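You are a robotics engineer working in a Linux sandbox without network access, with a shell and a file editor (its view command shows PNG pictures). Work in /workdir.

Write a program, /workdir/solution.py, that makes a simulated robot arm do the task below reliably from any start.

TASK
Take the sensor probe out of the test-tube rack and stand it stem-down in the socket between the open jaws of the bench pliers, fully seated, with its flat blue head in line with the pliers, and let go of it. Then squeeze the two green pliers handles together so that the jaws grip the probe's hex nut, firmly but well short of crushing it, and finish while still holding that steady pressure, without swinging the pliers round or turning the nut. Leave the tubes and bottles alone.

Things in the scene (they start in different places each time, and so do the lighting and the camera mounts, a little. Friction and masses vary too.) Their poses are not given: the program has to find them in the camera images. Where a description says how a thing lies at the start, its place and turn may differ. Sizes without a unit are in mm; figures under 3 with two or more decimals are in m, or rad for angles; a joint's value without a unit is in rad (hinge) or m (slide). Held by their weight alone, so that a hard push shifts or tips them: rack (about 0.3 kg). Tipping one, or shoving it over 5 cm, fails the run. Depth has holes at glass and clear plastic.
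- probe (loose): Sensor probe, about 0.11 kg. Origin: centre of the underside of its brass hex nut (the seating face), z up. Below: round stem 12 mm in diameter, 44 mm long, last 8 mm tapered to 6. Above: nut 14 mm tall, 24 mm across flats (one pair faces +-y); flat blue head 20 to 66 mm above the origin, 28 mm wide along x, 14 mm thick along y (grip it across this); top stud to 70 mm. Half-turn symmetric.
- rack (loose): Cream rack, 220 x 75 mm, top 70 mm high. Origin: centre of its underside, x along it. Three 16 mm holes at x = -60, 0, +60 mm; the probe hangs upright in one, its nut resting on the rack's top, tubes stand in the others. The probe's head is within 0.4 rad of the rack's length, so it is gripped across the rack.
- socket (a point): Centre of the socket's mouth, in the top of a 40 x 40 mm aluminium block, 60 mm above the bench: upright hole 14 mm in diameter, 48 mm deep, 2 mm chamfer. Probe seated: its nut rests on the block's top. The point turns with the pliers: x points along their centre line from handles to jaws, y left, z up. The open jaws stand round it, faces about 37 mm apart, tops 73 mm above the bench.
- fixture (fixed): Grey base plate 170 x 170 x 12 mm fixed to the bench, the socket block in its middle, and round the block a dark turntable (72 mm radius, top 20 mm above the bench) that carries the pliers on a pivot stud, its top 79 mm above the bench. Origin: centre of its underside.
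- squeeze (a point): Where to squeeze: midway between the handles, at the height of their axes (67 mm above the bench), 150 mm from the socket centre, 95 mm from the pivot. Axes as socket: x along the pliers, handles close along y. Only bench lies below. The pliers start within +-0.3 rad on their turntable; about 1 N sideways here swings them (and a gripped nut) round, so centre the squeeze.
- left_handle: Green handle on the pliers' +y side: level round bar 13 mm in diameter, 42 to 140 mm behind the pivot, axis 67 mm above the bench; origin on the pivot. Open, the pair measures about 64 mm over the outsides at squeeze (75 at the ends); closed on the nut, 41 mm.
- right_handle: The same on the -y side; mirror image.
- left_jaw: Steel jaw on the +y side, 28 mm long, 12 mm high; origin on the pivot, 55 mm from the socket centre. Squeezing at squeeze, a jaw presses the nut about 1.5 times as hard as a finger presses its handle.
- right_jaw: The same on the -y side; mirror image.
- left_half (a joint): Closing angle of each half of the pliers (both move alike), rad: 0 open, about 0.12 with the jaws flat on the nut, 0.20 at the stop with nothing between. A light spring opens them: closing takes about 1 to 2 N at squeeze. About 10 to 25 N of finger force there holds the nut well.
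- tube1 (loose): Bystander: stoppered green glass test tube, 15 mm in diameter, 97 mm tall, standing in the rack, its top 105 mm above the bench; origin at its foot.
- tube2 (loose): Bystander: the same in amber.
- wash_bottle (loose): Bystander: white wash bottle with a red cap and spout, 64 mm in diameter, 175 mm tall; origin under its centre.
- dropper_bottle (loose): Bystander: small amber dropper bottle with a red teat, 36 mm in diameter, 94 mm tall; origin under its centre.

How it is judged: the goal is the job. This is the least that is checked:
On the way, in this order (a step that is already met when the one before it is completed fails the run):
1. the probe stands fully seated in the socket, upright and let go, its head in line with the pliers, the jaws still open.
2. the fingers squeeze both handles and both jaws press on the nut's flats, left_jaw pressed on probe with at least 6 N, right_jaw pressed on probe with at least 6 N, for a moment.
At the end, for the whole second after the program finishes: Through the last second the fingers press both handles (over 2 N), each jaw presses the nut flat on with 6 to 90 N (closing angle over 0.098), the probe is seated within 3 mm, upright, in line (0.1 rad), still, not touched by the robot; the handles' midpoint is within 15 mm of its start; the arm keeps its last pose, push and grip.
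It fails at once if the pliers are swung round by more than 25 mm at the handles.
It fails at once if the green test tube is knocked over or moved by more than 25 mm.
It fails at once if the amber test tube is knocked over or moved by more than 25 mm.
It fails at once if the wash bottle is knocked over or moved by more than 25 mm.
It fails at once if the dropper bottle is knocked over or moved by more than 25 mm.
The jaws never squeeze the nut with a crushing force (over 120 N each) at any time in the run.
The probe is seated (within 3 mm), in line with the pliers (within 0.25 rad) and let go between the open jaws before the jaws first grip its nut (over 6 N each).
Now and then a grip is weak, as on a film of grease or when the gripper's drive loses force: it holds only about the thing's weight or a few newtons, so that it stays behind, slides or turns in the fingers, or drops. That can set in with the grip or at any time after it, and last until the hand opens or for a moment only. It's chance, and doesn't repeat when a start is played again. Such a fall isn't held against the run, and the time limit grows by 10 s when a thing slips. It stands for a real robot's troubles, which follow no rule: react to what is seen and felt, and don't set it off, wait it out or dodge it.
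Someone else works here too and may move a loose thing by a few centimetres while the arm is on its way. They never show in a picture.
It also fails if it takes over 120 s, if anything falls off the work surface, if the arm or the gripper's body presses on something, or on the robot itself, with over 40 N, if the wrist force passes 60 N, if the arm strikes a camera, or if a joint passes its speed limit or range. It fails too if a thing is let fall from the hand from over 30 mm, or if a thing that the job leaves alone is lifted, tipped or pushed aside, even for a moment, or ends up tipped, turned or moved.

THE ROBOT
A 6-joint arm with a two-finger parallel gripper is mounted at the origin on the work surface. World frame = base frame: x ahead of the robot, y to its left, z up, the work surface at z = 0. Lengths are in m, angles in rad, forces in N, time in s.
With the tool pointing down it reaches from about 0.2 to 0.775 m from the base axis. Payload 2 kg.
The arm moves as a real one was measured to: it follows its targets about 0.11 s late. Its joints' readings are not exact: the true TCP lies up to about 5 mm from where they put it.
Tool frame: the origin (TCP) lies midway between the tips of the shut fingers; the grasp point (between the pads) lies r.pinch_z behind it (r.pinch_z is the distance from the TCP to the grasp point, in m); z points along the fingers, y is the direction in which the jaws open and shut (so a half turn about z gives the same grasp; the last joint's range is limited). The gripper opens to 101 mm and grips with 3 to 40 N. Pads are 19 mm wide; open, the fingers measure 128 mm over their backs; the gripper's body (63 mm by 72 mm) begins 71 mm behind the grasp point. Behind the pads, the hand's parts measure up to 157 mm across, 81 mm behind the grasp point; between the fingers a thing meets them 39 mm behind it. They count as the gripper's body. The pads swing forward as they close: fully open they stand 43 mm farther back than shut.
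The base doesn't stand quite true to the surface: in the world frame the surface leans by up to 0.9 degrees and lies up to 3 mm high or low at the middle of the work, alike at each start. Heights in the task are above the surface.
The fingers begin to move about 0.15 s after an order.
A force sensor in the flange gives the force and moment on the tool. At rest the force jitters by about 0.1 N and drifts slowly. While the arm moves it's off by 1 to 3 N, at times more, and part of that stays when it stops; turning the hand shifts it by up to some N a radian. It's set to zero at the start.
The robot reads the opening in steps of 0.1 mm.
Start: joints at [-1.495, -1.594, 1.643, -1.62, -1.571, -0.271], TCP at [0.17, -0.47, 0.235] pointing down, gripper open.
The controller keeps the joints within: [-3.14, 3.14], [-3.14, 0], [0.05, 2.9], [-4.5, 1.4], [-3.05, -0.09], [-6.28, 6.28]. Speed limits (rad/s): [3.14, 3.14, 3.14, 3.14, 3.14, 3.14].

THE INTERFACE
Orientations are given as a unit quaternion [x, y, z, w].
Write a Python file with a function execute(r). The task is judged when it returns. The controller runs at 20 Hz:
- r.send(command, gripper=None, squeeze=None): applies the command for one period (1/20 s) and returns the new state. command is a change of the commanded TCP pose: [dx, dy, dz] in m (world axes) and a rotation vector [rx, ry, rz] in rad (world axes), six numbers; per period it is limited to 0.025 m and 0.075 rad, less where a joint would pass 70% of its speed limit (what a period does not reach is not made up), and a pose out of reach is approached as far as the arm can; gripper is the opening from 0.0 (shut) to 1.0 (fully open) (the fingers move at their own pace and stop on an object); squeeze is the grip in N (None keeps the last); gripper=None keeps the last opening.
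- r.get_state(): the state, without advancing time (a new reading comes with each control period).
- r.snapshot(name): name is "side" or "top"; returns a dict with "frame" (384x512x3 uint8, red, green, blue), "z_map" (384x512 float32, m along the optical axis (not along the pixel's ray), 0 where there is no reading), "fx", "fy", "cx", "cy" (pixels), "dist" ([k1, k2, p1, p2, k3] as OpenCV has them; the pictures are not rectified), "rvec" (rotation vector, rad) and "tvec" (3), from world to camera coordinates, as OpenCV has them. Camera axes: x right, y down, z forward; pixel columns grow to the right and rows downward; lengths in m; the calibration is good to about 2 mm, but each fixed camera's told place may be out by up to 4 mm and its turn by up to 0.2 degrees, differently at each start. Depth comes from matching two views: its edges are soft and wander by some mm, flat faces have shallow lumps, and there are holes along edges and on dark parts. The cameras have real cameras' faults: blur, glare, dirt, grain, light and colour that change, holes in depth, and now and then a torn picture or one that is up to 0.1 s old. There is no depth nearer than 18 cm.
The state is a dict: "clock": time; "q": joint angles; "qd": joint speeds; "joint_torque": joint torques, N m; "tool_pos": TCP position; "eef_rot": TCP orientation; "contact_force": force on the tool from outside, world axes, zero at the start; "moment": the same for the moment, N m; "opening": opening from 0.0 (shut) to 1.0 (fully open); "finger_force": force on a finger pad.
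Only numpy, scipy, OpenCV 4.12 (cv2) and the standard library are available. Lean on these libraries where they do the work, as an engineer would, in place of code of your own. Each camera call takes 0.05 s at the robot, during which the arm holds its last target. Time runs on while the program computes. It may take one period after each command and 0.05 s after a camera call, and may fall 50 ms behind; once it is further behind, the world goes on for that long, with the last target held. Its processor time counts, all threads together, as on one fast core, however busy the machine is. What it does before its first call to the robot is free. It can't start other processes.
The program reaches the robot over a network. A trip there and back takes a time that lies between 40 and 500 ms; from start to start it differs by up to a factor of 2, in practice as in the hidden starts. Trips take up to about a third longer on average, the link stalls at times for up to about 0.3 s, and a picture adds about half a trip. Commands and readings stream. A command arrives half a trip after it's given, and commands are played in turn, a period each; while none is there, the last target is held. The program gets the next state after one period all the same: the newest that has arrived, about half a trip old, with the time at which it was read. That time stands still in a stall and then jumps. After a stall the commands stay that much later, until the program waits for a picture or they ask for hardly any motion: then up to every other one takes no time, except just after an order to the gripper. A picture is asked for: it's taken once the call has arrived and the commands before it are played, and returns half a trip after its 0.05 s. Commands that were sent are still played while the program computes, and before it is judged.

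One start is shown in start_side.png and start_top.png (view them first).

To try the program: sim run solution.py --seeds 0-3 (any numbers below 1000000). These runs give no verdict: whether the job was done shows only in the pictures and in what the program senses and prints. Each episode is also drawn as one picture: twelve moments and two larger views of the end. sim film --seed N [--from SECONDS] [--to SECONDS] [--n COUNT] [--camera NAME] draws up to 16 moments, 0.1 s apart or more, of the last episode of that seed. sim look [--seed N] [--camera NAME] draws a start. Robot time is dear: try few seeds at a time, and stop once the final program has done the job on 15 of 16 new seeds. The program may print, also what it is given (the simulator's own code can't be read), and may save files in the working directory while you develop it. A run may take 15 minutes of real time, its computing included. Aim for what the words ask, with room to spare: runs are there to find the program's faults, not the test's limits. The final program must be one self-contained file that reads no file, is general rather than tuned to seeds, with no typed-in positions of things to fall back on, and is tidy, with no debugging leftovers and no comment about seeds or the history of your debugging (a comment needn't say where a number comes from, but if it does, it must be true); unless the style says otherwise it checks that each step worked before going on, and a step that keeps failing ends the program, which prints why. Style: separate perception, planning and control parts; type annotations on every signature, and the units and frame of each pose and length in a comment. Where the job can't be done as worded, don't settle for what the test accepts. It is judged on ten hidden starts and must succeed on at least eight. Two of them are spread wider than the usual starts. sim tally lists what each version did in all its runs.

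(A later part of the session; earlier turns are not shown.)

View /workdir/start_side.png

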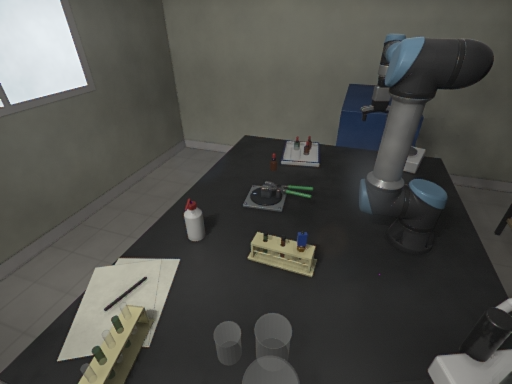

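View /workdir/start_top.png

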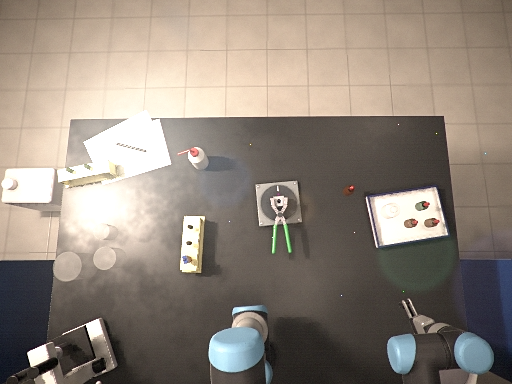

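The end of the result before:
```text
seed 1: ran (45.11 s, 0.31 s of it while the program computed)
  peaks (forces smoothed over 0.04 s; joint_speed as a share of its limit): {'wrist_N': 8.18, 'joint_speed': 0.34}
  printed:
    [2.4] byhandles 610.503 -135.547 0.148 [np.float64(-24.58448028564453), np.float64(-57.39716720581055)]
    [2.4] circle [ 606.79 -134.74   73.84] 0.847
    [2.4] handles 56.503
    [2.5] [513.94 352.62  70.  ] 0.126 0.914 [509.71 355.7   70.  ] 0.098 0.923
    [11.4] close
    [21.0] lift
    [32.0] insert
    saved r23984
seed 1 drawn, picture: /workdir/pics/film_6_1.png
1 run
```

```bash
cd /workdir; python3 dev/plot.py r23984 10 45; python3 dev/crops.py r23984
```

View /workdir/data/plot.png

View /workdir/data/m.png

View /workdir/pics/film_6_1.png

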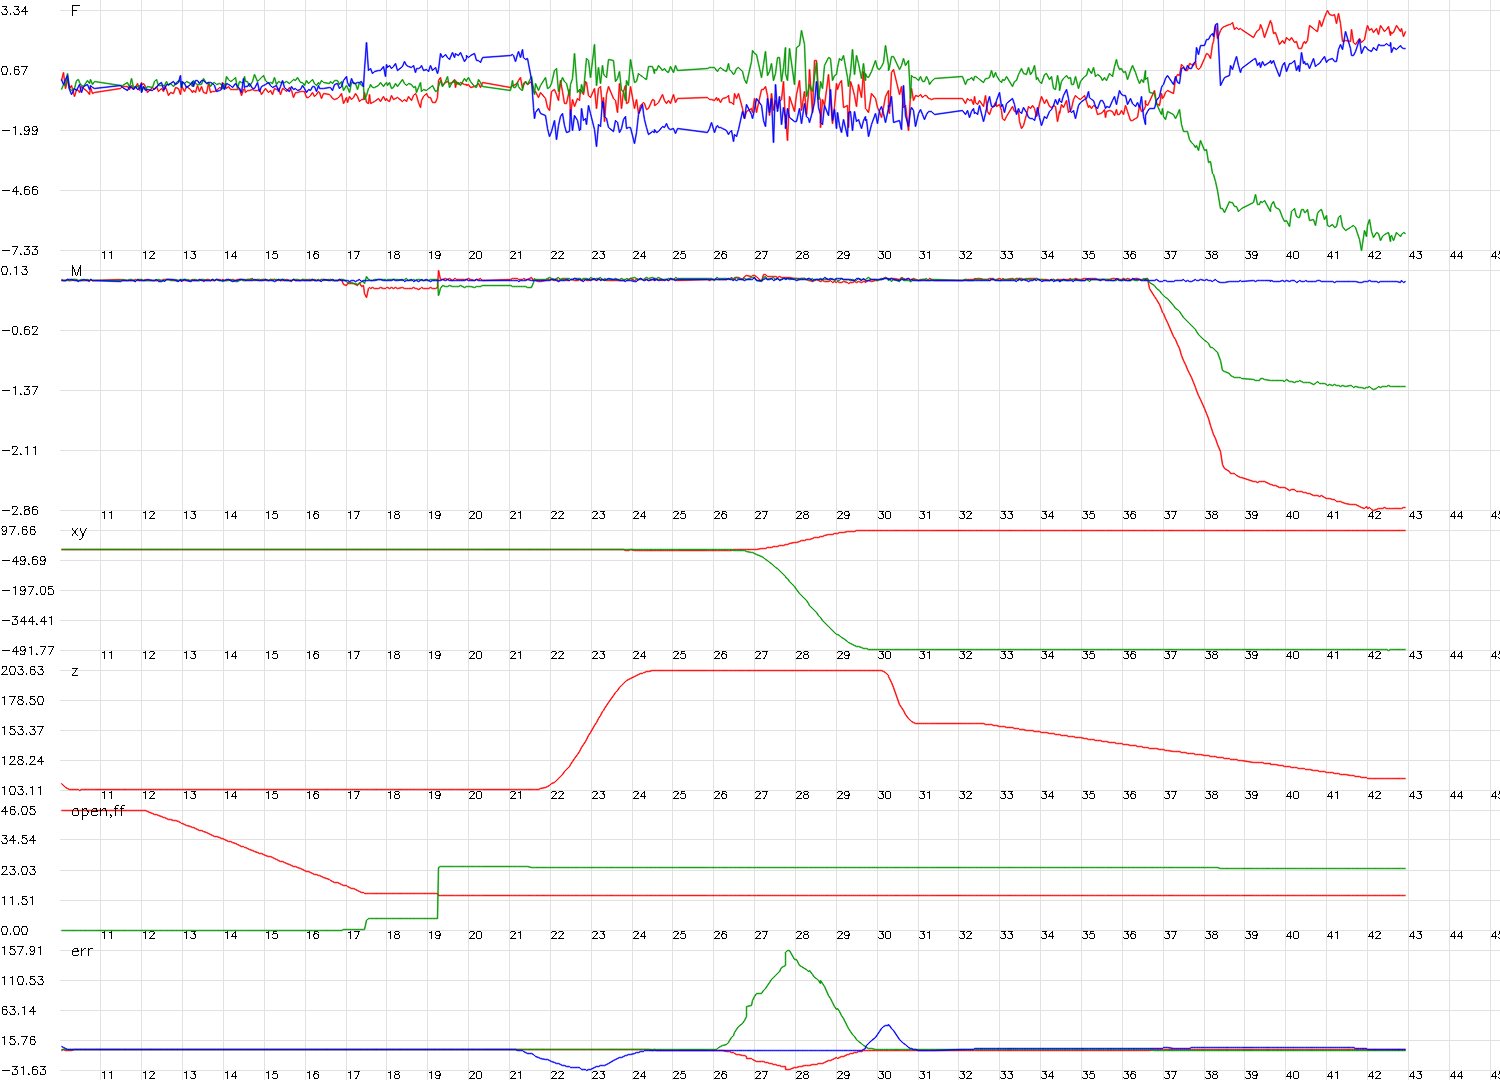

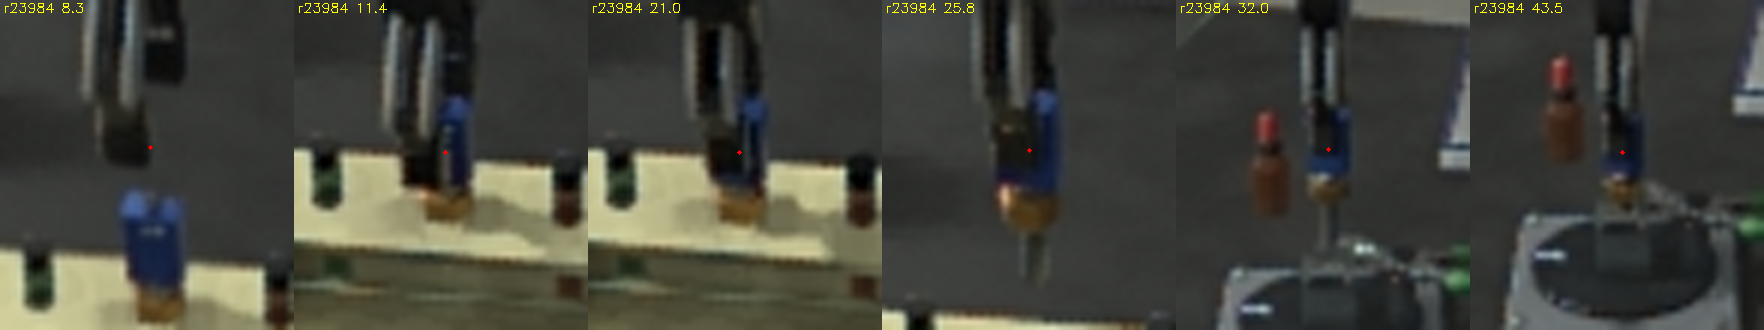

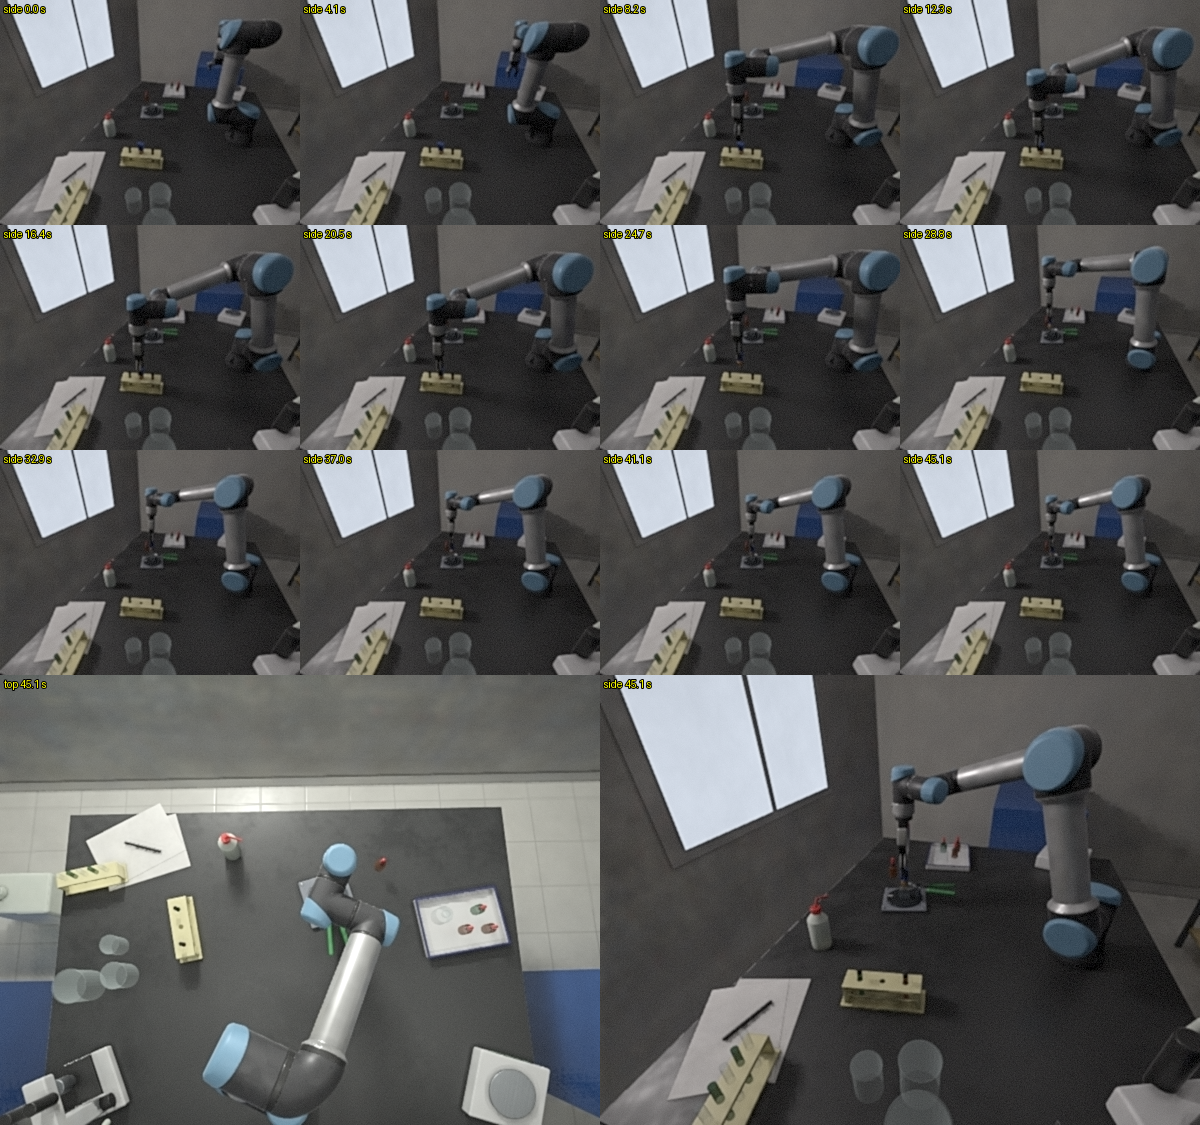

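```bash
cd /workdir; python3 - <<'E'
import pickle,numpy as np
np.set_printoptions(precision=3,suppress=True,linewidth=170)
shots,log=pickle.load(open('data/r23984.pkl','rb'))
for i,(p,g,sq,s) in enumerate(log):
    t=s['clock']
    if 16.6<t<17.7 or (i%5==0 and (19<t<20 or 36<t<39.5 or t>42)): print(t,(s['tool_pos']-p)*1e3,round(s['tool_pos'][2]*1e3,1),round(s['opening']*101,1),round(s['finger_force'],2),s['contact_force'],s['moment'])
E
```

```text
16.625 [0.002 0.016 0.016] 103.1 19.0 0.0 [2.368 7.549 0.467] [0.022 0.003 0.133]
16.675 [-0.002  0.007  0.002] 103.1 18.8 0.0 [2.217 7.471 0.325] [ 0.017 -0.004  0.137]
16.725 [0.003 0.017 0.016] 103.1 18.4 0.0 [2.174 7.577 0.593] [0.016 0.003 0.131]
16.7917 [ 0.005 -0.002  0.002] 103.1 18.2 0.0 [2.221 7.607 0.617] [ 0.009 -0.004  0.132]
16.8417 [-0.002 -0.005 -0.004] 103.1 17.8 0.0 [2.304 7.406 0.438] [0.015 0.014 0.135]
16.9 [-0.004  0.01  -0.005] 103.1 17.6 0.0 [2.45  7.531 0.519] [0.025 0.008 0.127]
16.95 [-0.012  0.006  0.007] 103.1 17.2 0.08 [2.028 7.146 0.752] [-0.034  0.01   0.129]
17.0 [ 0.029 -0.022  0.018] 103.2 17.0 0.1 [2.293 7.368 0.966] [-0.049 -0.02   0.125]
17.025 [ 0.027 -0.023  0.003] 103.1 16.7 0.09 [2.067 7.266 0.684] [-0.03  -0.032  0.132]
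17.075 [ 0.038 -0.01   0.051] 103.2 16.4 0.08 [2.339 7.06  0.521] [-0.029 -0.029  0.121]
17.125 [ 0.044 -0.015  0.03 ] 103.2 16.1 0.08 [2.206 7.5   0.856] [-0.029 -0.032  0.13 ]
17.1917 [ 0.032 -0.017  0.026] 103.2 15.8 0.08 [2.273 7.517 0.645] [-0.025 -0.039  0.132]
17.2417 [ 0.03  -0.014  0.03 ] 103.2 15.4 0.08 [2.464 7.476 0.634] [-0.034 -0.041  0.118]
17.2917 [ 0.035 -0.024  0.016] 103.1 15.1 0.08 [2.337 7.201 0.691] [-0.053 -0.054  0.125]
17.325 [ 0.018 -0.015  0.012] 103.1 14.9 0.1 [2.108 7.517 0.668] [-0.016 -0.036  0.135]
17.375 [ 0.025 -0.02   0.041] 103.2 14.5 0.13 [2.196 7.354 0.73 ] [-0.062 -0.017  0.121]
17.425 [ 0.028 -0.018  0.032] 103.2 14.3 0.09 [2.21  7.336 0.499] [-0.043 -0.01   0.131]
17.4583 [ 0.019 -0.039  0.026] 103.2 14.1 0.3 [2.48  6.765 1.259] [-0.142 -0.042  0.129]
17.5083 [ 0.026 -0.019  0.035] 103.2 13.9 3.61 [2.073 6.933 2.455] [-0.203  0.045  0.126]
17.5583 [ 0.033 -0.02   0.058] 103.2 13.9 4.45 [2.011 7.245 1.197] [-0.087  0.013  0.128]
17.5833 [ 0.042 -0.009  0.056] 103.2 13.9 4.46 [2.434 7.293 1.264] [-0.076  0.004  0.129]
17.6083 [ 0.042 -0.03   0.06 ] 103.2 13.9 4.46 [1.999 7.43  1.31 ] [-0.081  0.002  0.127]
17.6583 [ 0.021 -0.01   0.025] 103.2 13.9 4.46 [2.06  7.275 1.096] [-0.08  -0.006  0.126]
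19.0667 [ 0.052 -0.025  0.074] 103.2 13.9 4.46 [2.286 7.263 1.427] [-0.077  0.008  0.121]
19.3167 [0.127 0.044 0.188] 103.3 13.2 24.22 [3.156 7.581 1.961] [ 0.028 -0.108  0.128]
19.6 [0.127 0.056 0.19 ] 103.3 13.2 24.2 [2.946 7.532 2.002] [ 0.019 -0.075  0.127]
19.8 [0.134 0.051 0.184] 103.3 13.2 24.2 [2.926 7.368 2.011] [ 0.025 -0.072  0.13 ]
36.025 [-0.091  0.025  2.78 ] 141.5 13.2 23.87 [1.518 7.932 0.108] [0.034 0.001 0.144]
36.3167 [-0.076  0.014  2.579] 140.0 13.2 23.87 [ 1.367  7.928 -0.405] [0.037 0.001 0.143]
36.5583 [-0.091  0.03   2.602] 138.8 13.2 23.87 [ 1.896  8.018 -1.194] [0.03  0.005 0.131]
36.7833 [-0.038 -0.047  2.814] 137.8 13.2 23.87 [ 2.605  7.034 -0.467] [-0.184 -0.07   0.128]
36.9833 [ 0.009 -0.142  3.109] 136.8 13.2 23.9 [2.25  6.368 0.57 ] [-0.383 -0.18   0.122]
37.2917 [ 0.102 -0.301  2.95 ] 135.4 13.2 23.9 [3.131 5.927 0.93 ] [-0.72  -0.351  0.126]
37.55 [ 0.209 -0.466  3.051] 134.3 13.2 23.9 [3.487 5.343 1.209] [-1.027 -0.482  0.115]
37.7917 [ 0.289 -0.609  3.191] 133.1 13.2 23.9 [3.869 4.625 1.632] [-1.318 -0.617  0.135]
38.05 [ 0.378 -0.778  3.265] 132.0 13.2 23.92 [4.231 4.543 2.605] [-1.645 -0.762  0.137]
38.2417 [ 0.429 -0.913  3.672] 131.1 13.2 23.95 [4.779 3.425 2.744] [-1.895 -0.852  0.128]
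38.5 [ 0.435 -1.027  3.527] 129.7 13.2 23.59 [5.418 1.728 0.896] [-2.317 -1.131  0.106]
38.7917 [ 0.463 -1.091  3.395] 128.3 13.2 23.62 [5.384 2.002 1.818] [-2.408 -1.211  0.111]
38.9167 [ 0.457 -1.109  4.05 ] 127.8 13.2 23.62 [5.314 1.917 1.327] [-2.44  -1.222  0.11 ]
39.3083 [ 0.474 -1.139  3.425] 125.9 13.2 23.64 [5.253 2.072 1.429] [-2.501 -1.245  0.125]
39.4833 [ 0.48  -1.158  4.361] 125.6 13.2 23.65 [4.963 2.264 1.453] [-2.49  -1.231  0.126]
42.0417 [ 0.563 -1.307  1.201] 112.9 13.2 23.76 [5.251 1.426 2.126] [-2.805 -1.326  0.128]
42.3083 [ 0.572 -1.328  0.686] 112.4 13.2 23.78 [5.499 0.467 2.331] [-2.825 -1.335  0.112]
42.5583 [ 0.569 -1.33   0.675] 112.4 13.2 23.78 [5.044 0.444 2.337] [-2.819 -1.324  0.116]
42.8167 [ 0.564 -1.332  0.676] 112.4 13.2 23.78 [5.195 0.678 2.346] [-2.823 -1.317  0.099]
```

```bash
cd /workdir; python3 - <<'E'
s=open('dev/p1.py').read()
head=s[:s.index("def fit_head(")]; rack=s[s.index("def find_rack_yaw"):]
head=head.replace("""# Hand, m, tool frame. The round blue wrist cap is centred on the tool axis, behind the TCP.
FULL_OPENING, CAP_BEHIND, CAP_RADIUS = 0.101, 0.380, 0.038
""","""# Hand, m, tool frame; the force sensor sits in the flange, behind the TCP.
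FULL_OPENING, FINGER_LINK, FLANGE_BEHIND = 0.101, 0.055, 0.233
""")
head=head.replace("""    def project(self""",'''    @cached_property
    def brass(self) -> Array:
        """Excess of red over green, where green also exceeds blue."""
        red, green, blue = np.moveaxis(self.rgb, 2, 0)
        return np.maximum(np.minimum(red - green, green - blue), 0)

    @property
    def eye(self) -> Array:
        """Where the camera is, m."""
        return self.to_camera.inv().pos

    def project(self''')
head=head.replace("""for z in (0.0, NUT_HEIGHT)])
""","""for z in (0.0, NUT_HEIGHT)])
HEAD_CENTRE = HEAD_CORNERS.mean(axis=0)
# Corners of the +y fingertip and its link when shut on the head, m, tool frame.
FINGER_CORNERS = [np.array([[x * half, y, z] for x in (-1, 1) for y in ys for z in zs])
                  for half, ys, zs in ((0.0095, (0.007, 0.019), (-0.030, -0.001)),
                                       (0.0115, (0.010, 0.028), (-0.080, -0.028)))]
""")
head=head.replace("HANDLE_TO + HANDLE_RADIUS / 2","HANDLE_TO")
mid='''def fit_probe(views: Sequence[View], place: Callable[[Array], tuple[Pose, Pose | None]],
              spread: Sequence[float], head: Array = HEAD_CORNERS, nut: bool = False) -> tuple[Array, float]:
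    """Fit the outline of the probe's head, and of its nut if asked, to their colours in the views.

    place maps parameters (m or rad, expected within about spread of zero) to the probe's pose
    and to that of the tool whose fingers hide part of it, if any. head: corners of what shows
    of the head (m, probe frame). Returns the parameters and the share of the colour explained.
    """
    spread = np.asarray(spread)
    centre = place(0 * spread)[0].apply(HEAD_CENTRE * (0.7 if nut else 1.0))
    windows = [view.window(centre, 0.055) for view in views]

    def drawn(scaled: Array, blur: float) -> list[Array]:
        probe, tool = place(scaled * spread)
        layers = []
        for view, pixels in zip(views, windows):
            shown = np.ones(len(pixels))
            if tool is not None:
                near_side = np.sign(tool.inv().apply(view.eye)[1])
                for corners in FINGER_CORNERS:
                    shown *= 1 - view.cover(tool.apply(corners * [1, near_side, 1]), pixels, blur)
            blue = view.cover(probe.apply(head), pixels, blur)
            layers.append(shown * blue)
            if nut:
                layers.append(shown * (1 - blue) * view.cover(probe.apply(NUT_CORNERS), pixels, blur))
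        return layers

    scaled = np.zeros(len(spread))
    colours = [channel[pixels[:, 1], pixels[:, 0]] for view, pixels in zip(views, windows)
               for channel in ([view.blue, view.brass] if nut else [view.blue])]
    seen = []
    for colour, layer in zip(colours, drawn(scaled, 0.8)):
        colour = colour - np.percentile(colour, 65)
        seen.append(np.clip(colour / max(np.sort(colour)[-1 - int(0.3 * layer.sum())], 8.0), 0, 1))
    seen = np.concatenate(seen)

    def misfit(scaled: Array, blur: float) -> Array:
        return np.concatenate([np.concatenate(drawn(scaled, blur)) - seen, 0.4 * scaled])

    for blur in (2.0, 0.8):
        scaled = optimize.least_squares(misfit, scaled, args=(blur,), ftol=1e-3, max_nfev=15).x
    around = np.concatenate(drawn(scaled, 2.0)) > 0.05
    error = (np.concatenate(drawn(scaled, 0.8)) - seen)[around]
    return scaled * spread, float(1 - error @ error / max(seen[around] @ seen[around], 1.0))


def fit_standing(view: View, guess: Pose) -> Pose | None:
    """Pose of an upright probe near guess and at its height, or None if there is none."""
    def place(p: Array) -> tuple[Pose, None]:
        return upright(*(guess.pos + [p[0], p[1], 0]), guess.yaw + p[2]), None

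    sight = view.eye - guess.pos
    overhead = sight[2] > 0.85 * np.linalg.norm(sight)  # then only the head's top face shows blue
    found, share = fit_probe([view], place, [0.02, 0.02, 0.3], HEAD_CORNERS[1::2] if overhead else HEAD_CORNERS)
    DBG('standing', 'top' if overhead else 'side', place(found)[0].pos * 1e3, place(found)[0].yaw, share)
    return place(found)[0] if share > 0.55 else None


def find_standing(view: View, guess: Pose, within: float) -> Pose | None:
    """As fit_standing, for a probe that may stand as far as within (m) from guess."""
    patches = find_blue(view, guess.pos[2] + 0.012, guess.pos[2] + 0.09)
    starts = [upright(*patch[:2], guess.pos[2], guess.yaw) for patch in patches]
    for start in starts + [guess]:
        if np.linalg.norm(start.pos - guess.pos) < within + 0.015:
            pose = fit_standing(view, start)
            if pose is not None and np.linalg.norm(pose.pos - guess.pos) < within:
                return pose
    return None


def find_held(side: View, tool: Pose, in_hand: Pose) -> Pose | None:
    """The probe's pose in the tool frame, or None if it is no longer between the fingers.

    tool: the tool's pose as this camera sees it. in_hand: the probe's last known pose in the
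    tool frame, which is kept unless the probe has clearly slid or turned between the pads.
    """
    pivot = Pose(in_hand.apply(HEAD_CENTRE), Rotation.identity())

    def slipped(p: Array) -> Pose:
        return pivot * Pose(np.array([p[0], 0, p[1]]), Rotation.from_rotvec([0, p[2], 0])) * pivot.inv() * in_hand

    def place(p: Array) -> tuple[Pose, Pose]:
        hand = tool.shifted(side.to_camera.rot.inv().apply([p[3], p[4], 0]))
        return hand * slipped(p), hand

    found, share = fit_probe([side], place, [0.005, 0.012, 0.2, 0.003, 0.002], nut=True)
    seen = tool.inv() * place(found)[0]
    # The pads keep the probe on their mid-plane, which settles its distance from the camera.
    sight = seen.pos - tool.inv().apply(side.eye)
    if abs(sight[1]) > 0.3 * np.linalg.norm(sight):
        seen = seen.shifted(-sight * seen.pos[1] / sight[1])
    else:
        seen = slipped(found)
    DBG('held', found * 1e3, 'origin moved', (seen.pos - in_hand.pos) * 1e3, share)
    if share < 0.4:
        return None
    return seen if np.linalg.norm(seen.pos - in_hand.pos) > 0.006 or abs(found[2]) > 0.12 else in_hand


'''
tail='''

def tallest_between(top: View, start: Array, end: Array) -> float:
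    """Height (m) of the tallest thing beside the line between two points (m), bar what stands at them."""
    points = top.cloud[(top.cloud[..., 2] > 0.03) & (top.cloud[..., 2] < 0.2)]
    line = (end - start)[:2]
    offsets = points[:, :2] - start[:2]
    along = np.clip(offsets @ line / max(line @ line, 1e-6), 0, 1)
    beside = (np.linalg.norm(offsets - along[:, None] * line, axis=1) < 0.12) & (np.linalg.norm(offsets, axis=1) > 0.04)
    heights = np.sort(points[beside, 2])
    return float(heights[-12]) if len(heights) >= 12 else 0.0


@dataclass(frozen=True)
class Sighting:
    """The standing probe's pose as each camera sees it; they differ by the cameras' own errors."""

    by_top: Pose
    by_side: Pose

    @property
    def pose(self) -> Pose:
        yaw = self.by_top.yaw + wrap_half_turn(self.by_side.yaw - self.by_top.yaw) / 2
        return upright(*(self.by_top.pos + self.by_side.pos) / 2, yaw)


def sight_at(top: View, side: View, guess: Pose) -> Sighting | None:
    """The probe, if both cameras see it standing about at guess."""
    by_top, by_side = (find_standing(view, guess, 0.03) for view in (top, side))
    return None if by_top is None or by_side is None else Sighting(by_top, by_side)


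def sight_in_rack(top: View, side: View) -> Sighting | None:
    """The probe, if it hangs in the rack."""
    for view in (side, top):
        for patch in find_blue(view, RACK_TOP + 0.012, RACK_TOP + 0.09):
            yaw = find_rack_yaw(top, patch)
            sighting = None if yaw is None else sight_at(top, side, upright(*patch[:2], RACK_TOP, yaw))
            if sighting is not None:
                return sighting
    return None


# ================================================================================================
# Planning
# ================================================================================================

POINTING_DOWN = Rotation.from_rotvec([np.pi, 0, 0])
HEAD_GRASP = Pose(np.array([0, 0, 0.033]), POINTING_DOWN)  # tool on the head, m, probe frame
STEM_TIP = np.array([0, 0, -STEM_LENGTH])  # m, probe frame
TRAVEL_HEIGHT = 0.235  # m, of the empty hand's TCP: above the wash bottle
TUBE_TOP, BOTTLE_TOP = 0.105, 0.175  # m above the bench


def pad_setback(opening: float) -> float:
    """How far (m) the fingertips stand behind the TCP at this opening (m)."""
    shut, now = 0.06, 0.06 + opening / 2 / FINGER_LINK  # sines of the links' angle to the tool axis
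    return float(FINGER_LINK * (np.sqrt(1 - shut**2) - np.sqrt(1 - now**2)))


def carry_height(tallest: float) -> float:
    """Height (m) of the probe's origin at which its tip clears things up to tallest (m)."""
    return (BOTTLE_TOP if tallest > TUBE_TOP + 0.02 else TUBE_TOP) + 0.018 + STEM_LENGTH


def squeeze_pose(socket: Pose, opening: float) -> Pose:
    """Tool pose that has the pads level with the handles at this opening (m)."""
    height = HANDLE_AXIS - 0.012 - pad_setback(opening)
    return (socket * Pose(np.array([SQUEEZE_X, 0, 0]), POINTING_DOWN)).at_height(height)


def straight_path(start: Pose, end: Pose, speed: float) -> list[Pose]:
    """A pose per control period on a smooth, straight move that peaks at speed (m/s) or 1 rad/s."""
    shift, turn = end.pos - start.pos, (end.rot * start.rot.inv()).as_rotvec()
    duration = max(np.pi / 2 * max(np.linalg.norm(shift) / speed, np.linalg.norm(turn)),
                   np.sqrt(5 * np.linalg.norm(shift)), 0.1)
    shares = (1 - np.cos(np.linspace(0, np.pi, int(duration / PERIOD) + 2)[1:])) / 2
    return [Pose(start.pos + k * shift, Rotation.from_rotvec(k * turn) * start.rot) for k in shares]


# ================================================================================================
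# Control
# ================================================================================================

PERIOD = 0.05  # s
LAG = 0.8  # s, ample for a command's effect to show in the readings
TIME_LIMIT = 120.0  # s
PROBE_GRIP, HANDLE_GRIP = 25.0, 18.0  # N
HEAD_OPENING, HANDLE_OPENING = 0.044, 0.082  # m


class Arm:
    """Streams tool poses and gripper orders to the robot and keeps its readings."""

    def __init__(self, robot: Any, bench: Pose) -> None:
        """bench: the bench frame in the world frame."""
        self.robot, self.bench = robot, bench
        self.readings = [robot.get_state()]
        self.target = self.pose
        self.order = (FULL_OPENING, PROBE_GRIP)  # opening (m), grip (N)
        self.zero = np.zeros(6)  # force (N) and moment (N m) that count as none

    @property
    def pose(self) -> Pose:
        """The tool's pose in the latest reading."""
        state = self.readings[-1]
        return self.bench.inv() * Pose(np.array(state["tool_pos"]), Rotation.from_quat(state["eef_rot"]))

    @property
    def opening(self) -> float:
        """Gap between the pads, m."""
        return self.readings[-1]["opening"] * FULL_OPENING

    @property
    def finger_force(self) -> float:
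        return self.readings[-1]["finger_force"]

    def wrench(self, count: int) -> Array:
        """Force (N) and moment (N m, about the flange) since the last tare: mean of count readings."""
        raw = np.mean([[s["contact_force"], s["moment"]] for s in self.readings[-count:]], axis=0)
        return self.bench.rot.inv().apply(raw).ravel() - self.zero

    def force_at(self, point: Array, count: int = 2) -> Array:
        """Force (N) on the tool if it acts at point (m, tool frame).

        Across the lever the moment tells it far more exactly than the force reading does.
        """
        lever = self.target.rot.apply(point + [0, 0, FLANGE_BEHIND])
        force, moment = self.wrench(count).reshape(2, 3)
        return (lever * (force @ lever) + np.cross(moment, lever)) / (lever @ lever)

    def tare(self) -> None:
        """Count the present load as none. The arm must be at rest."""
        self.hold(0.3)
        self.zero = self.zero + self.wrench(6)

    def grip(self, opening: float, force: float) -> None:
        """Order this opening (m) and grip (N) from the next period on."""
        self.order = (opening, force)

    def step(self, pose: Pose) -> None:
        """Command this tool pose for one period."""
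        change = [pose.pos - self.target.pos, (pose.rot * self.target.rot.inv()).as_rotvec()]
        self.readings.append(self.robot.send(self.bench.rot.apply(change).ravel(),
                                             gripper=self.order[0] / FULL_OPENING, squeeze=self.order[1]))
        self.target = pose

    def step_towards(self, position: Array, speed: float | Array) -> None:
        """Command one period's move towards position (m), at no more than speed (m/s) per axis."""
        self.step(self.target.shifted(np.clip(position - self.target.pos, -speed * PERIOD, speed * PERIOD)))

    def hold(self, duration: float) -> None:
        for _ in range(round(duration / PERIOD)):
            self.step(self.target)

    def move(self, pose: Pose, speed: float = 0.35) -> None:
        """Move through free space to pose, at up to speed (m/s)."""
        for waypoint in straight_path(self.target, pose, speed):
            self.step(waypoint)

    def settle(self) -> None:
        """Wait until the arm has arrived, making up any motion that the controller cut short."""
        goal = self.target
        for _ in range(3):
            for _ in range(round(2 * LAG / PERIOD)):
                self.step(goal)
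                miss = self.pose.inv() * goal
                if np.linalg.norm(miss.pos) < 0.0006 and miss.rot.magnitude() < 0.004:
                    return
            DBG('resync', miss.pos * 1e3, miss.rot.magnitude())
            self.target = self.pose
            self.move(goal, 0.1)
        raise StepFailed("the arm does not reach its target")

    def lower(self, pose: Pose, speed: float) -> bool:
        """Move down from rest to pose at up to speed (m/s); if something is in the way, go back: False."""
        start = self.target
        self.tare()
        for waypoint in straight_path(start, pose, speed) + [pose] * round(LAG / PERIOD):
            self.step(waypoint)
            if self.wrench(2)[2] > 5.0:
                DBG('blocked', self.wrench(2))
                self.move(start)
                return False
        return True


@dataclass
class Held:
    """The gripped probe.

    in_hand is its pose in the tool frame. The offsets (m) lead from where a camera sees a thing
    to where the arm finds it, as learnt when the fingers closed on the probe.
    """

    in_hand: Pose
    top_offset: Array
    side_offset: Array


class Job:
    """The task's steps, each of which checks its own result."""

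    def __init__(self, robot: Any) -> None:
        self.robot = robot
        shots = [[robot.snapshot(name) for _ in range(count)] for name, count in (("top", 3), ("side", 1))]
        self.bench = find_bench([View(s, upright(0, 0, 0, 0)) for s in shots])
        self.top, self.side = (View(s, self.bench) for s in shots)
        self.arm = Arm(robot, self.bench)
        self.lookout = self.arm.pose  # here the arm hides nothing from the cameras
        self.socket = self.retry(lambda: find_socket(self.top), self.survey)  # as the top camera sees it
        self.socket_offset = np.zeros(3)  # m, from there to where the arm finds it

    def run(self) -> None:
        self.retry(self.seat_probe, self.survey, tries=5)
        self.retry(self.squeeze_handles, self.survey)

    def retry(self, step: Callable[[], Any], recover: Callable[[], None], tries: int = 3) -> Any:
        """The result of step, which is tried again after recover if it fails."""
        for left in reversed(range(tries)):
            try:
                return step()
            except StepFailed as failure:
                if left == 0 or self.robot.get_state()["clock"] > TIME_LIMIT - 5:
                    raise
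                print(f"Trying again: {failure}.")
                recover()

    def look(self, camera: str, count: int = 1) -> View:
        return View([self.robot.snapshot(camera) for _ in range(count)], self.bench)

    def glance(self, find: Callable[[View], Pose | None]) -> Pose | None:
        """What find makes of a new side view, with a second try in case that picture was spoilt."""
        return find(self.look("side")) or find(self.look("side", 3))

    def survey(self) -> None:
        """Take the hand up and out of the way, and renew both views."""
        self.arm.move(self.arm.target.at_height(max(TRAVEL_HEIGHT, self.arm.target.pos[2])), 0.25)
        self.arm.move(self.lookout, 0.45)
        self.top, self.side = self.look("top", 3), self.look("side")

    def seat_probe(self) -> None:
        """Bring the probe into the socket from wherever it is, and check it once the hand is away."""
        sighting = sight_at(self.top, self.side, self.socket) or sight_in_rack(self.top, self.side)
        if sighting is None:
            raise StepFailed("the probe is seen neither in the rack nor in the socket")
        if self.is_seated(sighting):
            return
        held = self.grasp(sighting)
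        self.lift(held, carry_height(tallest_between(self.top, sighting.by_top.pos, self.socket.pos)))
        self.insert(held)
        self.release()
        self.survey()
        sighting = sight_at(self.top, self.side, self.socket)
        if sighting is None or not self.is_seated(sighting):
            raise StepFailed("the probe is not seen standing in the socket, in line with the pliers")

    def is_seated(self, sighting: Sighting) -> bool:
        self.socket = find_pliers_yaw(self.top, self.socket)
        DBG('seated?', (sighting.by_top.pos - self.socket.pos) * 1e3, sighting.pose.yaw - self.socket.yaw, 'pliers', self.socket.yaw)
        return bool(np.linalg.norm(sighting.by_top.pos - self.socket.pos) < 0.007
                    and abs(wrap_half_turn(sighting.pose.yaw - self.socket.yaw)) < 0.2)

    def grasp(self, sighting: Sighting) -> Held:
        """Grip the standing probe's head, looking again from close by in case it was moved."""
        arm = self.arm
        arm.grip(HEAD_OPENING, PROBE_GRIP)
        arm.move((sighting.pose * HEAD_GRASP).at_height(TRAVEL_HEIGHT), 0.45)
        for _ in range(4):
            arm.move((sighting.pose * HEAD_GRASP).shifted(0.065 * UP), 0.2)
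            arm.hold(0.15)
            now = self.glance(lambda side: find_standing(side, sighting.by_side, 0.1))
            if now is None:
                raise StepFailed("the probe is no longer where it was seen")
            change = sighting.by_side.inv() * now
            if np.linalg.norm(change.pos) < 0.003:
                break
            DBG('MOVED', change.pos * 1e3, change.yaw)
            moved = sighting.by_top.pos + now.pos - sighting.by_side.pos
            sighting = Sighting(upright(*moved, sighting.by_top.yaw + change.yaw), now)
        else:
            raise StepFailed("the probe does not stay in one place")
        arm.settle()
        if not arm.lower(sighting.pose * HEAD_GRASP, 0.05):
            raise StepFailed("the fingers met something on the way down to the probe")
        self.close_centred()
        self.check_grip(HEAD_THICKNESS)
        probe = arm.pose * HEAD_GRASP.inv()
        return Held(HEAD_GRASP.inv(), probe.pos - sighting.by_top.pos, probe.pos - sighting.by_side.pos)

    def close_centred(self) -> None:
        """Close on the head. The opening at which one pad first touches it tells where its middle is."""
        arm = self.arm
        arm.tare()
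        across = arm.target.axis(1)
        for opening in np.arange(HEAD_OPENING, 0.006, -0.009 * PERIOD):
            arm.grip(opening, 4.0)
            arm.step(arm.target)
            push = arm.force_at(np.zeros(3)) @ across
            if arm.opening < HEAD_THICKNESS + 0.001:
                break
            if abs(push) > 0.12 and arm.finger_force > 0.02:
                touch = arm.opening
                DBG('touch', touch * 1e3, push, arm.finger_force)
                arm.grip(touch + 0.002, 4.0)
                arm.move(arm.target.shifted(np.sign(push) * (touch - HEAD_THICKNESS) / 2 * across), 0.02)
                for closing in np.arange(touch, 0.010, -0.015 * PERIOD):
                    arm.grip(closing, 4.0)
                    arm.step(arm.target)
                break
        arm.grip(0.0, PROBE_GRIP)
        arm.hold(LAG + 0.2)
        DBG('closed', arm.opening * 1e3, arm.finger_force, arm.force_at(np.zeros(3)))

    def check_grip(self, width: float) -> None:
        """Let go again unless the fingers press firmly on something of this width (m)."""
        for _ in range(round(0.5 / PERIOD)):
            if abs(self.arm.opening - width) < 0.003 and self.arm.finger_force > 0.6 * PROBE_GRIP:
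                return
            self.arm.hold(PERIOD)
        felt = f"{self.arm.finger_force:.1f} N at an opening of {self.arm.opening * 1e3:.1f} mm"
        self.release()
        raise StepFailed(f"no firm grip on the probe's head ({felt})")

    def release(self) -> None:
        """Open the fingers clear of the head."""
        self.arm.grip(HEAD_OPENING, PROBE_GRIP)
        for _ in range(round(3 * LAG / PERIOD)):
            self.arm.hold(PERIOD)
            if self.arm.opening > HEAD_OPENING - 0.008:
                return
        raise StepFailed("the fingers do not open")

    def check_held(self, held: Held) -> None:
        """Look at the probe in the hand and note where it has slipped to, if it has."""
        self.arm.settle()
        tool = self.arm.pose.shifted(-held.side_offset)
        in_hand = None
        if self.arm.opening > HEAD_THICKNESS / 2:
            in_hand = self.glance(lambda side: find_held(side, tool, held.in_hand))
        DBG('grip', self.arm.opening * 1e3, self.arm.finger_force)
        if in_hand is None:
            raise StepFailed("the probe slipped out of the fingers")
        held.in_hand = in_hand

    def lift(self, held: Held, height: float) -> None:
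        """Draw the probe up to height (m), checking that it follows while its stem is still in the hole."""
        arm, start, gripped = self.arm, self.arm.target, held.in_hand
        arm.move(start.shifted(0.022 * UP), 0.04)
        try:
            self.check_held(held)
            if held.in_hand is not gripped or arm.finger_force < 0.6 * PROBE_GRIP:
                raise StepFailed("the grip is too weak to lift the probe")
        except StepFailed:
            arm.move(start, 0.03)
            self.release()
            raise
        arm.move(start.shifted(0.055 * UP), 0.08)
        arm.move((start * gripped).at_height(height) * gripped.inv(), 0.15)

    def insert(self, held: Held) -> None:
        """Carry the probe over the socket and feel it down onto its seat."""
        arm = self.arm
        seat = self.socket.shifted(held.top_offset)
        arm.move(seat.at_height((arm.target * held.in_hand).pos[2]) * held.in_hand.inv(), 0.3)
        arm.move(seat.shifted((STEM_LENGTH + 0.045) * UP) * held.in_hand.inv(), 0.15)
        ring = [0.007 * np.array([np.sin(a), np.cos(a), 0]) for a in np.pi / 3 * np.array([0, 3, 1, 4, 2, 5])]
        for aside in [np.zeros(3)] + ring:
            self.check_held(held)
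            arm.move(seat.shifted(aside + (STEM_LENGTH + 0.020) * UP) * held.in_hand.inv(), 0.1)
            arm.move(arm.target.shifted(-0.013 * UP), 0.05)
            arm.settle()
            arm.tare()
            short = self.feel_down(held.in_hand, seat.pos[2])
            DBG('short', short * 1e3, 'miss', ((arm.target * held.in_hand).pos - seat.pos) * 1e3, 'offset', held.top_offset * 1e3)
            if short < 0.025:
                self.socket_offset = ((arm.target * held.in_hand).pos - self.socket.pos) * [1, 1, 0]
                return
            arm.move(arm.target.shifted(0.020 * UP), 0.05)
        raise StepFailed("the stem does not find the socket")

    def feel_down(self, in_hand: Pose, seat_height: float) -> float:
        """Lower the probe, yielding to side forces on its stem, until it bears on something.

        Returns how far (m) its origin then is above seat_height (m).
        """
        arm = self.arm
        goal = arm.target.pos.copy()
        while True:
            above = (arm.target * in_hand).pos[2] - seat_height
            felt_above = (arm.pose * in_hand).pos[2] - seat_height
            force = arm.force_at(in_hand.apply(STEM_TIP))
            sideways = np.linalg.norm(force[:2])
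            if force[2] > 4.0 + min(sideways, 6.0):
                break
            if felt_above < -0.009:
                raise StepFailed("no seat is felt under the probe")
            if sideways > 0.25:
                goal[:2] = arm.pose.pos[:2] + force[:2] * (0.0003 + 0.0003 / sideways)  # give, and some play
            speed = 0.014 if 0.007 < above < STEM_LENGTH - 0.012 else 0.005
            goal[2] = arm.pose.pos[2] - 0.015
            arm.step_towards(goal, np.array([0.006, 0.006, speed]))
        DBG('bears', force, arm.finger_force)
        arm.move(arm.target.at_height(arm.pose.pos[2] + 0.0003), 0.05)
        return float(felt_above)

    def squeeze_handles(self) -> None:
        """Close on the handles, rising as the pads swing down, and check for a steady grip on the nut."""
        arm = self.arm
        socket = find_pliers_yaw(self.top, self.socket).shifted(self.socket_offset)
        around = squeeze_pose(socket, HANDLE_OPENING)
        arm.grip(HANDLE_OPENING, HANDLE_GRIP)
        arm.move(around.at_height(TRAVEL_HEIGHT - 0.04), 0.45)
        arm.move(around.shifted(0.035 * UP), 0.25)
        arm.settle()
        if not arm.lower(around, 0.04):
            raise StepFailed("the fingers met something on the way down to the handles")
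        for _ in range(3):
            self.sweep_handles(socket, HANDLE_OPENING, HANDLES_SHUT)
            arm.grip(0.0, HANDLE_GRIP)
            if self.holds_nut():
                return
            felt = f"{arm.finger_force:.1f} N at an opening of {arm.opening * 1e3:.1f} mm"
            print(f"Letting go of the handles: {felt}.")
            self.sweep_handles(socket, max(arm.opening, HANDLES_SHUT), HANDLE_OPENING)
        raise StepFailed(f"the pliers do not close steadily on the nut ({felt})")

    def sweep_handles(self, socket: Pose, start: float, end: float) -> None:
        """Change the opening from start to end (m), with the pads level with the handles."""
        for opening in np.linspace(start, end, 2 + int(abs(end - start) / (0.018 * PERIOD))):
            self.arm.grip(opening, HANDLE_GRIP)
            self.arm.step(squeeze_pose(socket, opening))

    def holds_nut(self) -> bool:
        """Whether the fingers come to press steadily at the width that has the jaws flat on the nut."""
        arm, steady = self.arm, 0.0
        for _ in range(round(2.5 / PERIOD)):
            arm.hold(PERIOD)
            firm = abs(arm.opening - HANDLES_SHUT) < 0.0035 and arm.finger_force > 0.6 * HANDLE_GRIP
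            steady = steady + PERIOD if firm else 0.0
            if steady >= 1.0:
                DBG('holds', arm.opening * 1e3, arm.finger_force, arm.force_at(np.zeros(3), 6))
                return True
        return False


def execute(r: Any) -> None:
    try:
        Job(r).run()
        print("Done: the probe is seated and the pliers grip its nut.")
    except StepFailed as failure:
        print(f"Stopped: {failure}.")
'''
rack=rack.replace("near: Array) -> float:","near: Array) -> float | None:").replace('''        raise StepFailed("no rack is to be seen under the probe")''',"        return None").replace("point near (m).","point near (m), if any.")
open('dev/sol.py','w').write(head+mid+rack.rstrip()+"\n"+tail)
E
cat > dev/mk.sh <<'E'
cd /workdir; cat dev/sol.py dev/rec.py > dev/run.py; grep -v '^ *DBG(' dev/sol.py > solution.py
E
sh dev/mk.sh; sim run dev/run.py --seeds 0-3
```

```text
seed 0: ran (54.5 s, 0.73 s of it while the program computed)
  peaks (forces smoothed over 0.04 s; joint_speed as a share of its limit): {'wrist_N': 41.79, 'joint_speed': 0.52}
  printed:
    [2.9] byhandles 590.073 -142.647 -0.117 [np.float64(-24.92937469482422), np.float64(-43.173091888427734)]
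    [2.9] circle [ 589.02 -141.81   72.24] 0.889
    [2.9] handles 42.889
    [3.0] standing top [ 590.5  -142.33   60.  ] -0.179 -20.91
    [3.0] standing side [534.58 -25.57  60.  ] -0.217 0.703
    [3.0] standing top [380.87 308.36  70.  ] 0.474 0.876
    [3.0] standing side [375.01 313.39  70.  ] 0.267 0.916
    [3.1] handles 42.889
    [3.1] seated? [-208.15  450.18   10.  ] 0.482 pliers -0.111
    [7.6] standing side [374.93 313.63  70.  ] 0.264 0.913
    [14.9] touch 17.074 0.211 0.139
    [16.5] closed 13.346 21.965 [0.11 0.32 1.15]
    [18.8] held [-3.09 11.35 -4.21 -2.84 -8.18] origin moved [0.42 0.   0.02] 0.841
    [18.8] grip 13.346 21.581
    [24.6] held [-4.98  8.92  4.28 -4.52 -3.06] origin moved [0.25 0.   6.68] 0.926
    [24.6] grip 13.346 21.596
    [35.5] bears [-1.94  0.74  8.44] 23.174
    [35.7] short -7.028 miss [ 0.48 -0.78 -6.73] offset [-2.25  1.18  0.17]
    [42.7] standing top [ 586.76 -141.03   60.  ] -0.081 0.876
    [42.8] standing side [ 581.1  -130.17   60.  ] -0.023 0.957
    [42.8] handles 42.849
    [42.8] seated? [-2.27  0.79  0.  ] 0.059 pliers -0.111
    [42.9] handles 42.849
    [52.7] holds 39.558 14.884 [-11.79   2.35   7.23]
    Done: the probe is seated and the pliers grip its nut.
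    saved r45609
seed 1: ran (51.25 s, 0.72 s of it while the program computed)
  peaks (forces smoothed over 0.04 s; joint_speed as a share of its limit): {'wrist_N': 29.96, 'joint_speed': 0.44}
  printed:
    [2.4] byhandles 609.595 -135.349 0.15 [np.float64(-25.409561157226562), np.float64(-58.44499588012695)]
    [2.4] circle [ 606.68 -134.73   73.87] 0.833
    [2.4] handles 57.932
    [2.4] standing top [ 607.51 -134.82   60.  ] 0.213 -19.727
    [2.5] standing side [594.63 -21.6   60.  ] -0.127 0.392
    [2.5] standing top [509.68 355.68  70.  ] 0.101 0.922
    [2.5] standing side [513.95 352.31  70.  ] 0.189 0.902
    [2.5] handles 57.932
    [2.5] seated? [-97.   490.42  10.  ] -0.011 pliers 0.156
    [7.1] standing side [514.01 352.54  70.  ] 0.215 0.901
    [14.3] touch 17.074 0.246 0.087
    [15.9] closed 13.346 21.925 [0.04 0.26 1.43]
    [18.0] held [-3.18  0.72 42.07 -2.67  2.16] origin moved [1.54 0.   4.1 ] 0.749
    [18.0] grip 13.346 21.614
    [23.4] held [ -0.24   9.47 -27.23  -0.7   -3.38] origin moved [-0.75  0.    5.75] 0.882
    [23.4] grip 13.346 21.608
    [32.7] bears [-1.53  0.59  7.08] 22.91
    [32.8] short 0.355 miss [ 0.86 -1.82  0.65] offset [ 2.45 -3.14  0.14]
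    [39.4] standing top [ 606.85 -133.72   60.  ] 0.19 0.944
    [39.4] standing side [ 609.49 -137.32   60.  ] 0.156 0.985
    [39.4] handles 57.967
    [39.4] seated? [0.17 1.02 0.  ] 0.017 pliers 0.156
    [39.4] handles 57.967
    [49.5] holds 39.438 15.213 [-10.76  -0.78   6.72]
    Done: the probe is seated and the pliers grip its nut.
    saved r23984
seed 2: ran (51.21 s, 0.72 s of it while the program computed)
  peaks (forces smoothed over 0.04 s; joint_speed as a share of its limit): {'wrist_N': 34.61, 'joint_speed': 0.39}
  printed:
    [2.5] byhandles 586.108 -132.067 -0.194 [np.float64(-14.888960838317871), np.float64(-33.27833557128906)]
    [2.5] circle [ 584.35 -131.12   72.16] 0.889
    [2.5] handles 33.099
    [2.6] standing top [ 581.02 -115.6    60.  ] -0.23 0.055
    [2.6] standing side [560.34 -35.22  60.  ] 0.306 0.311
    [2.6] standing top [616.27 320.53  70.  ] 0.09 0.936
    [2.6] standing side [617.22 328.26  70.  ] -0.158 0.92
    [2.6] handles 33.099
    [2.6] seated? [ 31.92 451.65  10.  ] 0.156 pliers -0.19
    [7.5] standing side [617.35 328.36  70.  ] -0.287 0.923
    [14.5] touch 18.396 0.139 0.071
    [16.3] closed 13.346 22.202 [ 0.29 -0.03  1.87]
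    [18.5] held [ -4.55   6.91 -57.04  -6.1   -4.72] origin moved [-0.42  0.    2.81] 0.878
    [18.5] grip 13.346 21.88
    [23.7] held [-6.89  6.55 -6.76 -7.57 -2.88] origin moved [1.48 0.   5.66] 0.867
    [23.7] grip 13.346 21.872
    [33.0] bears [-0.77  0.24  5.23] 22.518
    [33.1] short 0.171 miss [-0.68 -0.81  0.47] offset [0.54 1.69 0.17]
    [39.7] standing top [ 583.02 -129.2    60.  ] -0.145 0.874
    [39.8] standing side [ 583.95 -118.3    60.  ] 0.053 0.973
    [39.8] handles 32.391
    [39.8] seated? [-1.33  1.91  0.  ] 0.146 pliers -0.192
    [39.8] handles 32.391
    [49.5] holds 39.558 15.024 [-11.09   2.74   7.93]
    Done: the probe is seated and the pliers grip its nut.
    saved r57738
seed 3: ran (55.53 s, 0.72 s of it while the program computed)
  peaks (forces smoothed over 0.04 s; joint_speed as a share of its limit): {'wrist_N': 33.0, 'joint_speed': 0.47}
  printed:
    [3.3] byhandles 621.068 -194.868 -0.191 [np.float64(-25.61245346069336), np.float64(-42.689876556396484)]
    [3.3] circle [ 619.05 -196.16   72.64] 0.861
    [3.3] handles 42.38
    [3.4] standing top [ 609.44 -205.79   60.  ] -0.177 -7.268
    [3.4] standing side [571.53 -90.61  60.  ] -0.128 0.478
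    [3.4] standing top [464.1  354.97  70.  ] 0.002 0.823
    [3.4] standing side [464.82 359.26  70.  ] 0.197 0.921
    [3.5] handles 42.38
    [3.5] seated? [-154.95  551.13   10.  ] 0.3 pliers -0.201
    [8.4] standing side [464.68 359.58  70.  ] 0.32 0.92
    [15.5] touch 18.757 -0.15 0.085
    [17.3] closed 13.467 21.659 [ 0.1  -0.23  1.36]
    [19.9] held [ -2.12   8.27 -30.85  -3.22  -5.03] origin moved [-0.15  0.    2.17] 0.878
    [19.9] grip 13.467 21.539
    [26.0] held [ -3.89   4.21 -29.5   -3.35  -4.5 ] origin moved [-1.22  0.    0.22] 0.922
    [26.0] grip 13.467 21.554
    [36.2] bears [-0.53  0.21  4.62] 22.239
    [36.2] short -2.755 miss [ 0.    0.   -2.45] offset [0.22 4.53 0.13]
    [43.8] standing top [ 616.43 -194.39   60.  ] -0.139 0.902
    [43.9] standing side [ 618.31 -191.27   60.  ] -0.389 0.969
    [43.9] handles 42.31
    [43.9] seated? [-2.61  1.77  0.  ] -0.063 pliers -0.201
    [43.9] handles 42.31
    [53.7] holds 39.438 14.988 [-11.5    3.1    8.15]
    Done: the probe is seated and the pliers grip its nut.
    saved r35143
seed 0 drawn, picture: /workdir/pics/film_10_0.png
seed 1 drawn, picture: /workdir/pics/film_10_1.png
seed 2 drawn, picture: /workdir/pics/film_10_2.png
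seed 3 drawn, picture: /workdir/pics/film_10_3.png
4 run
```

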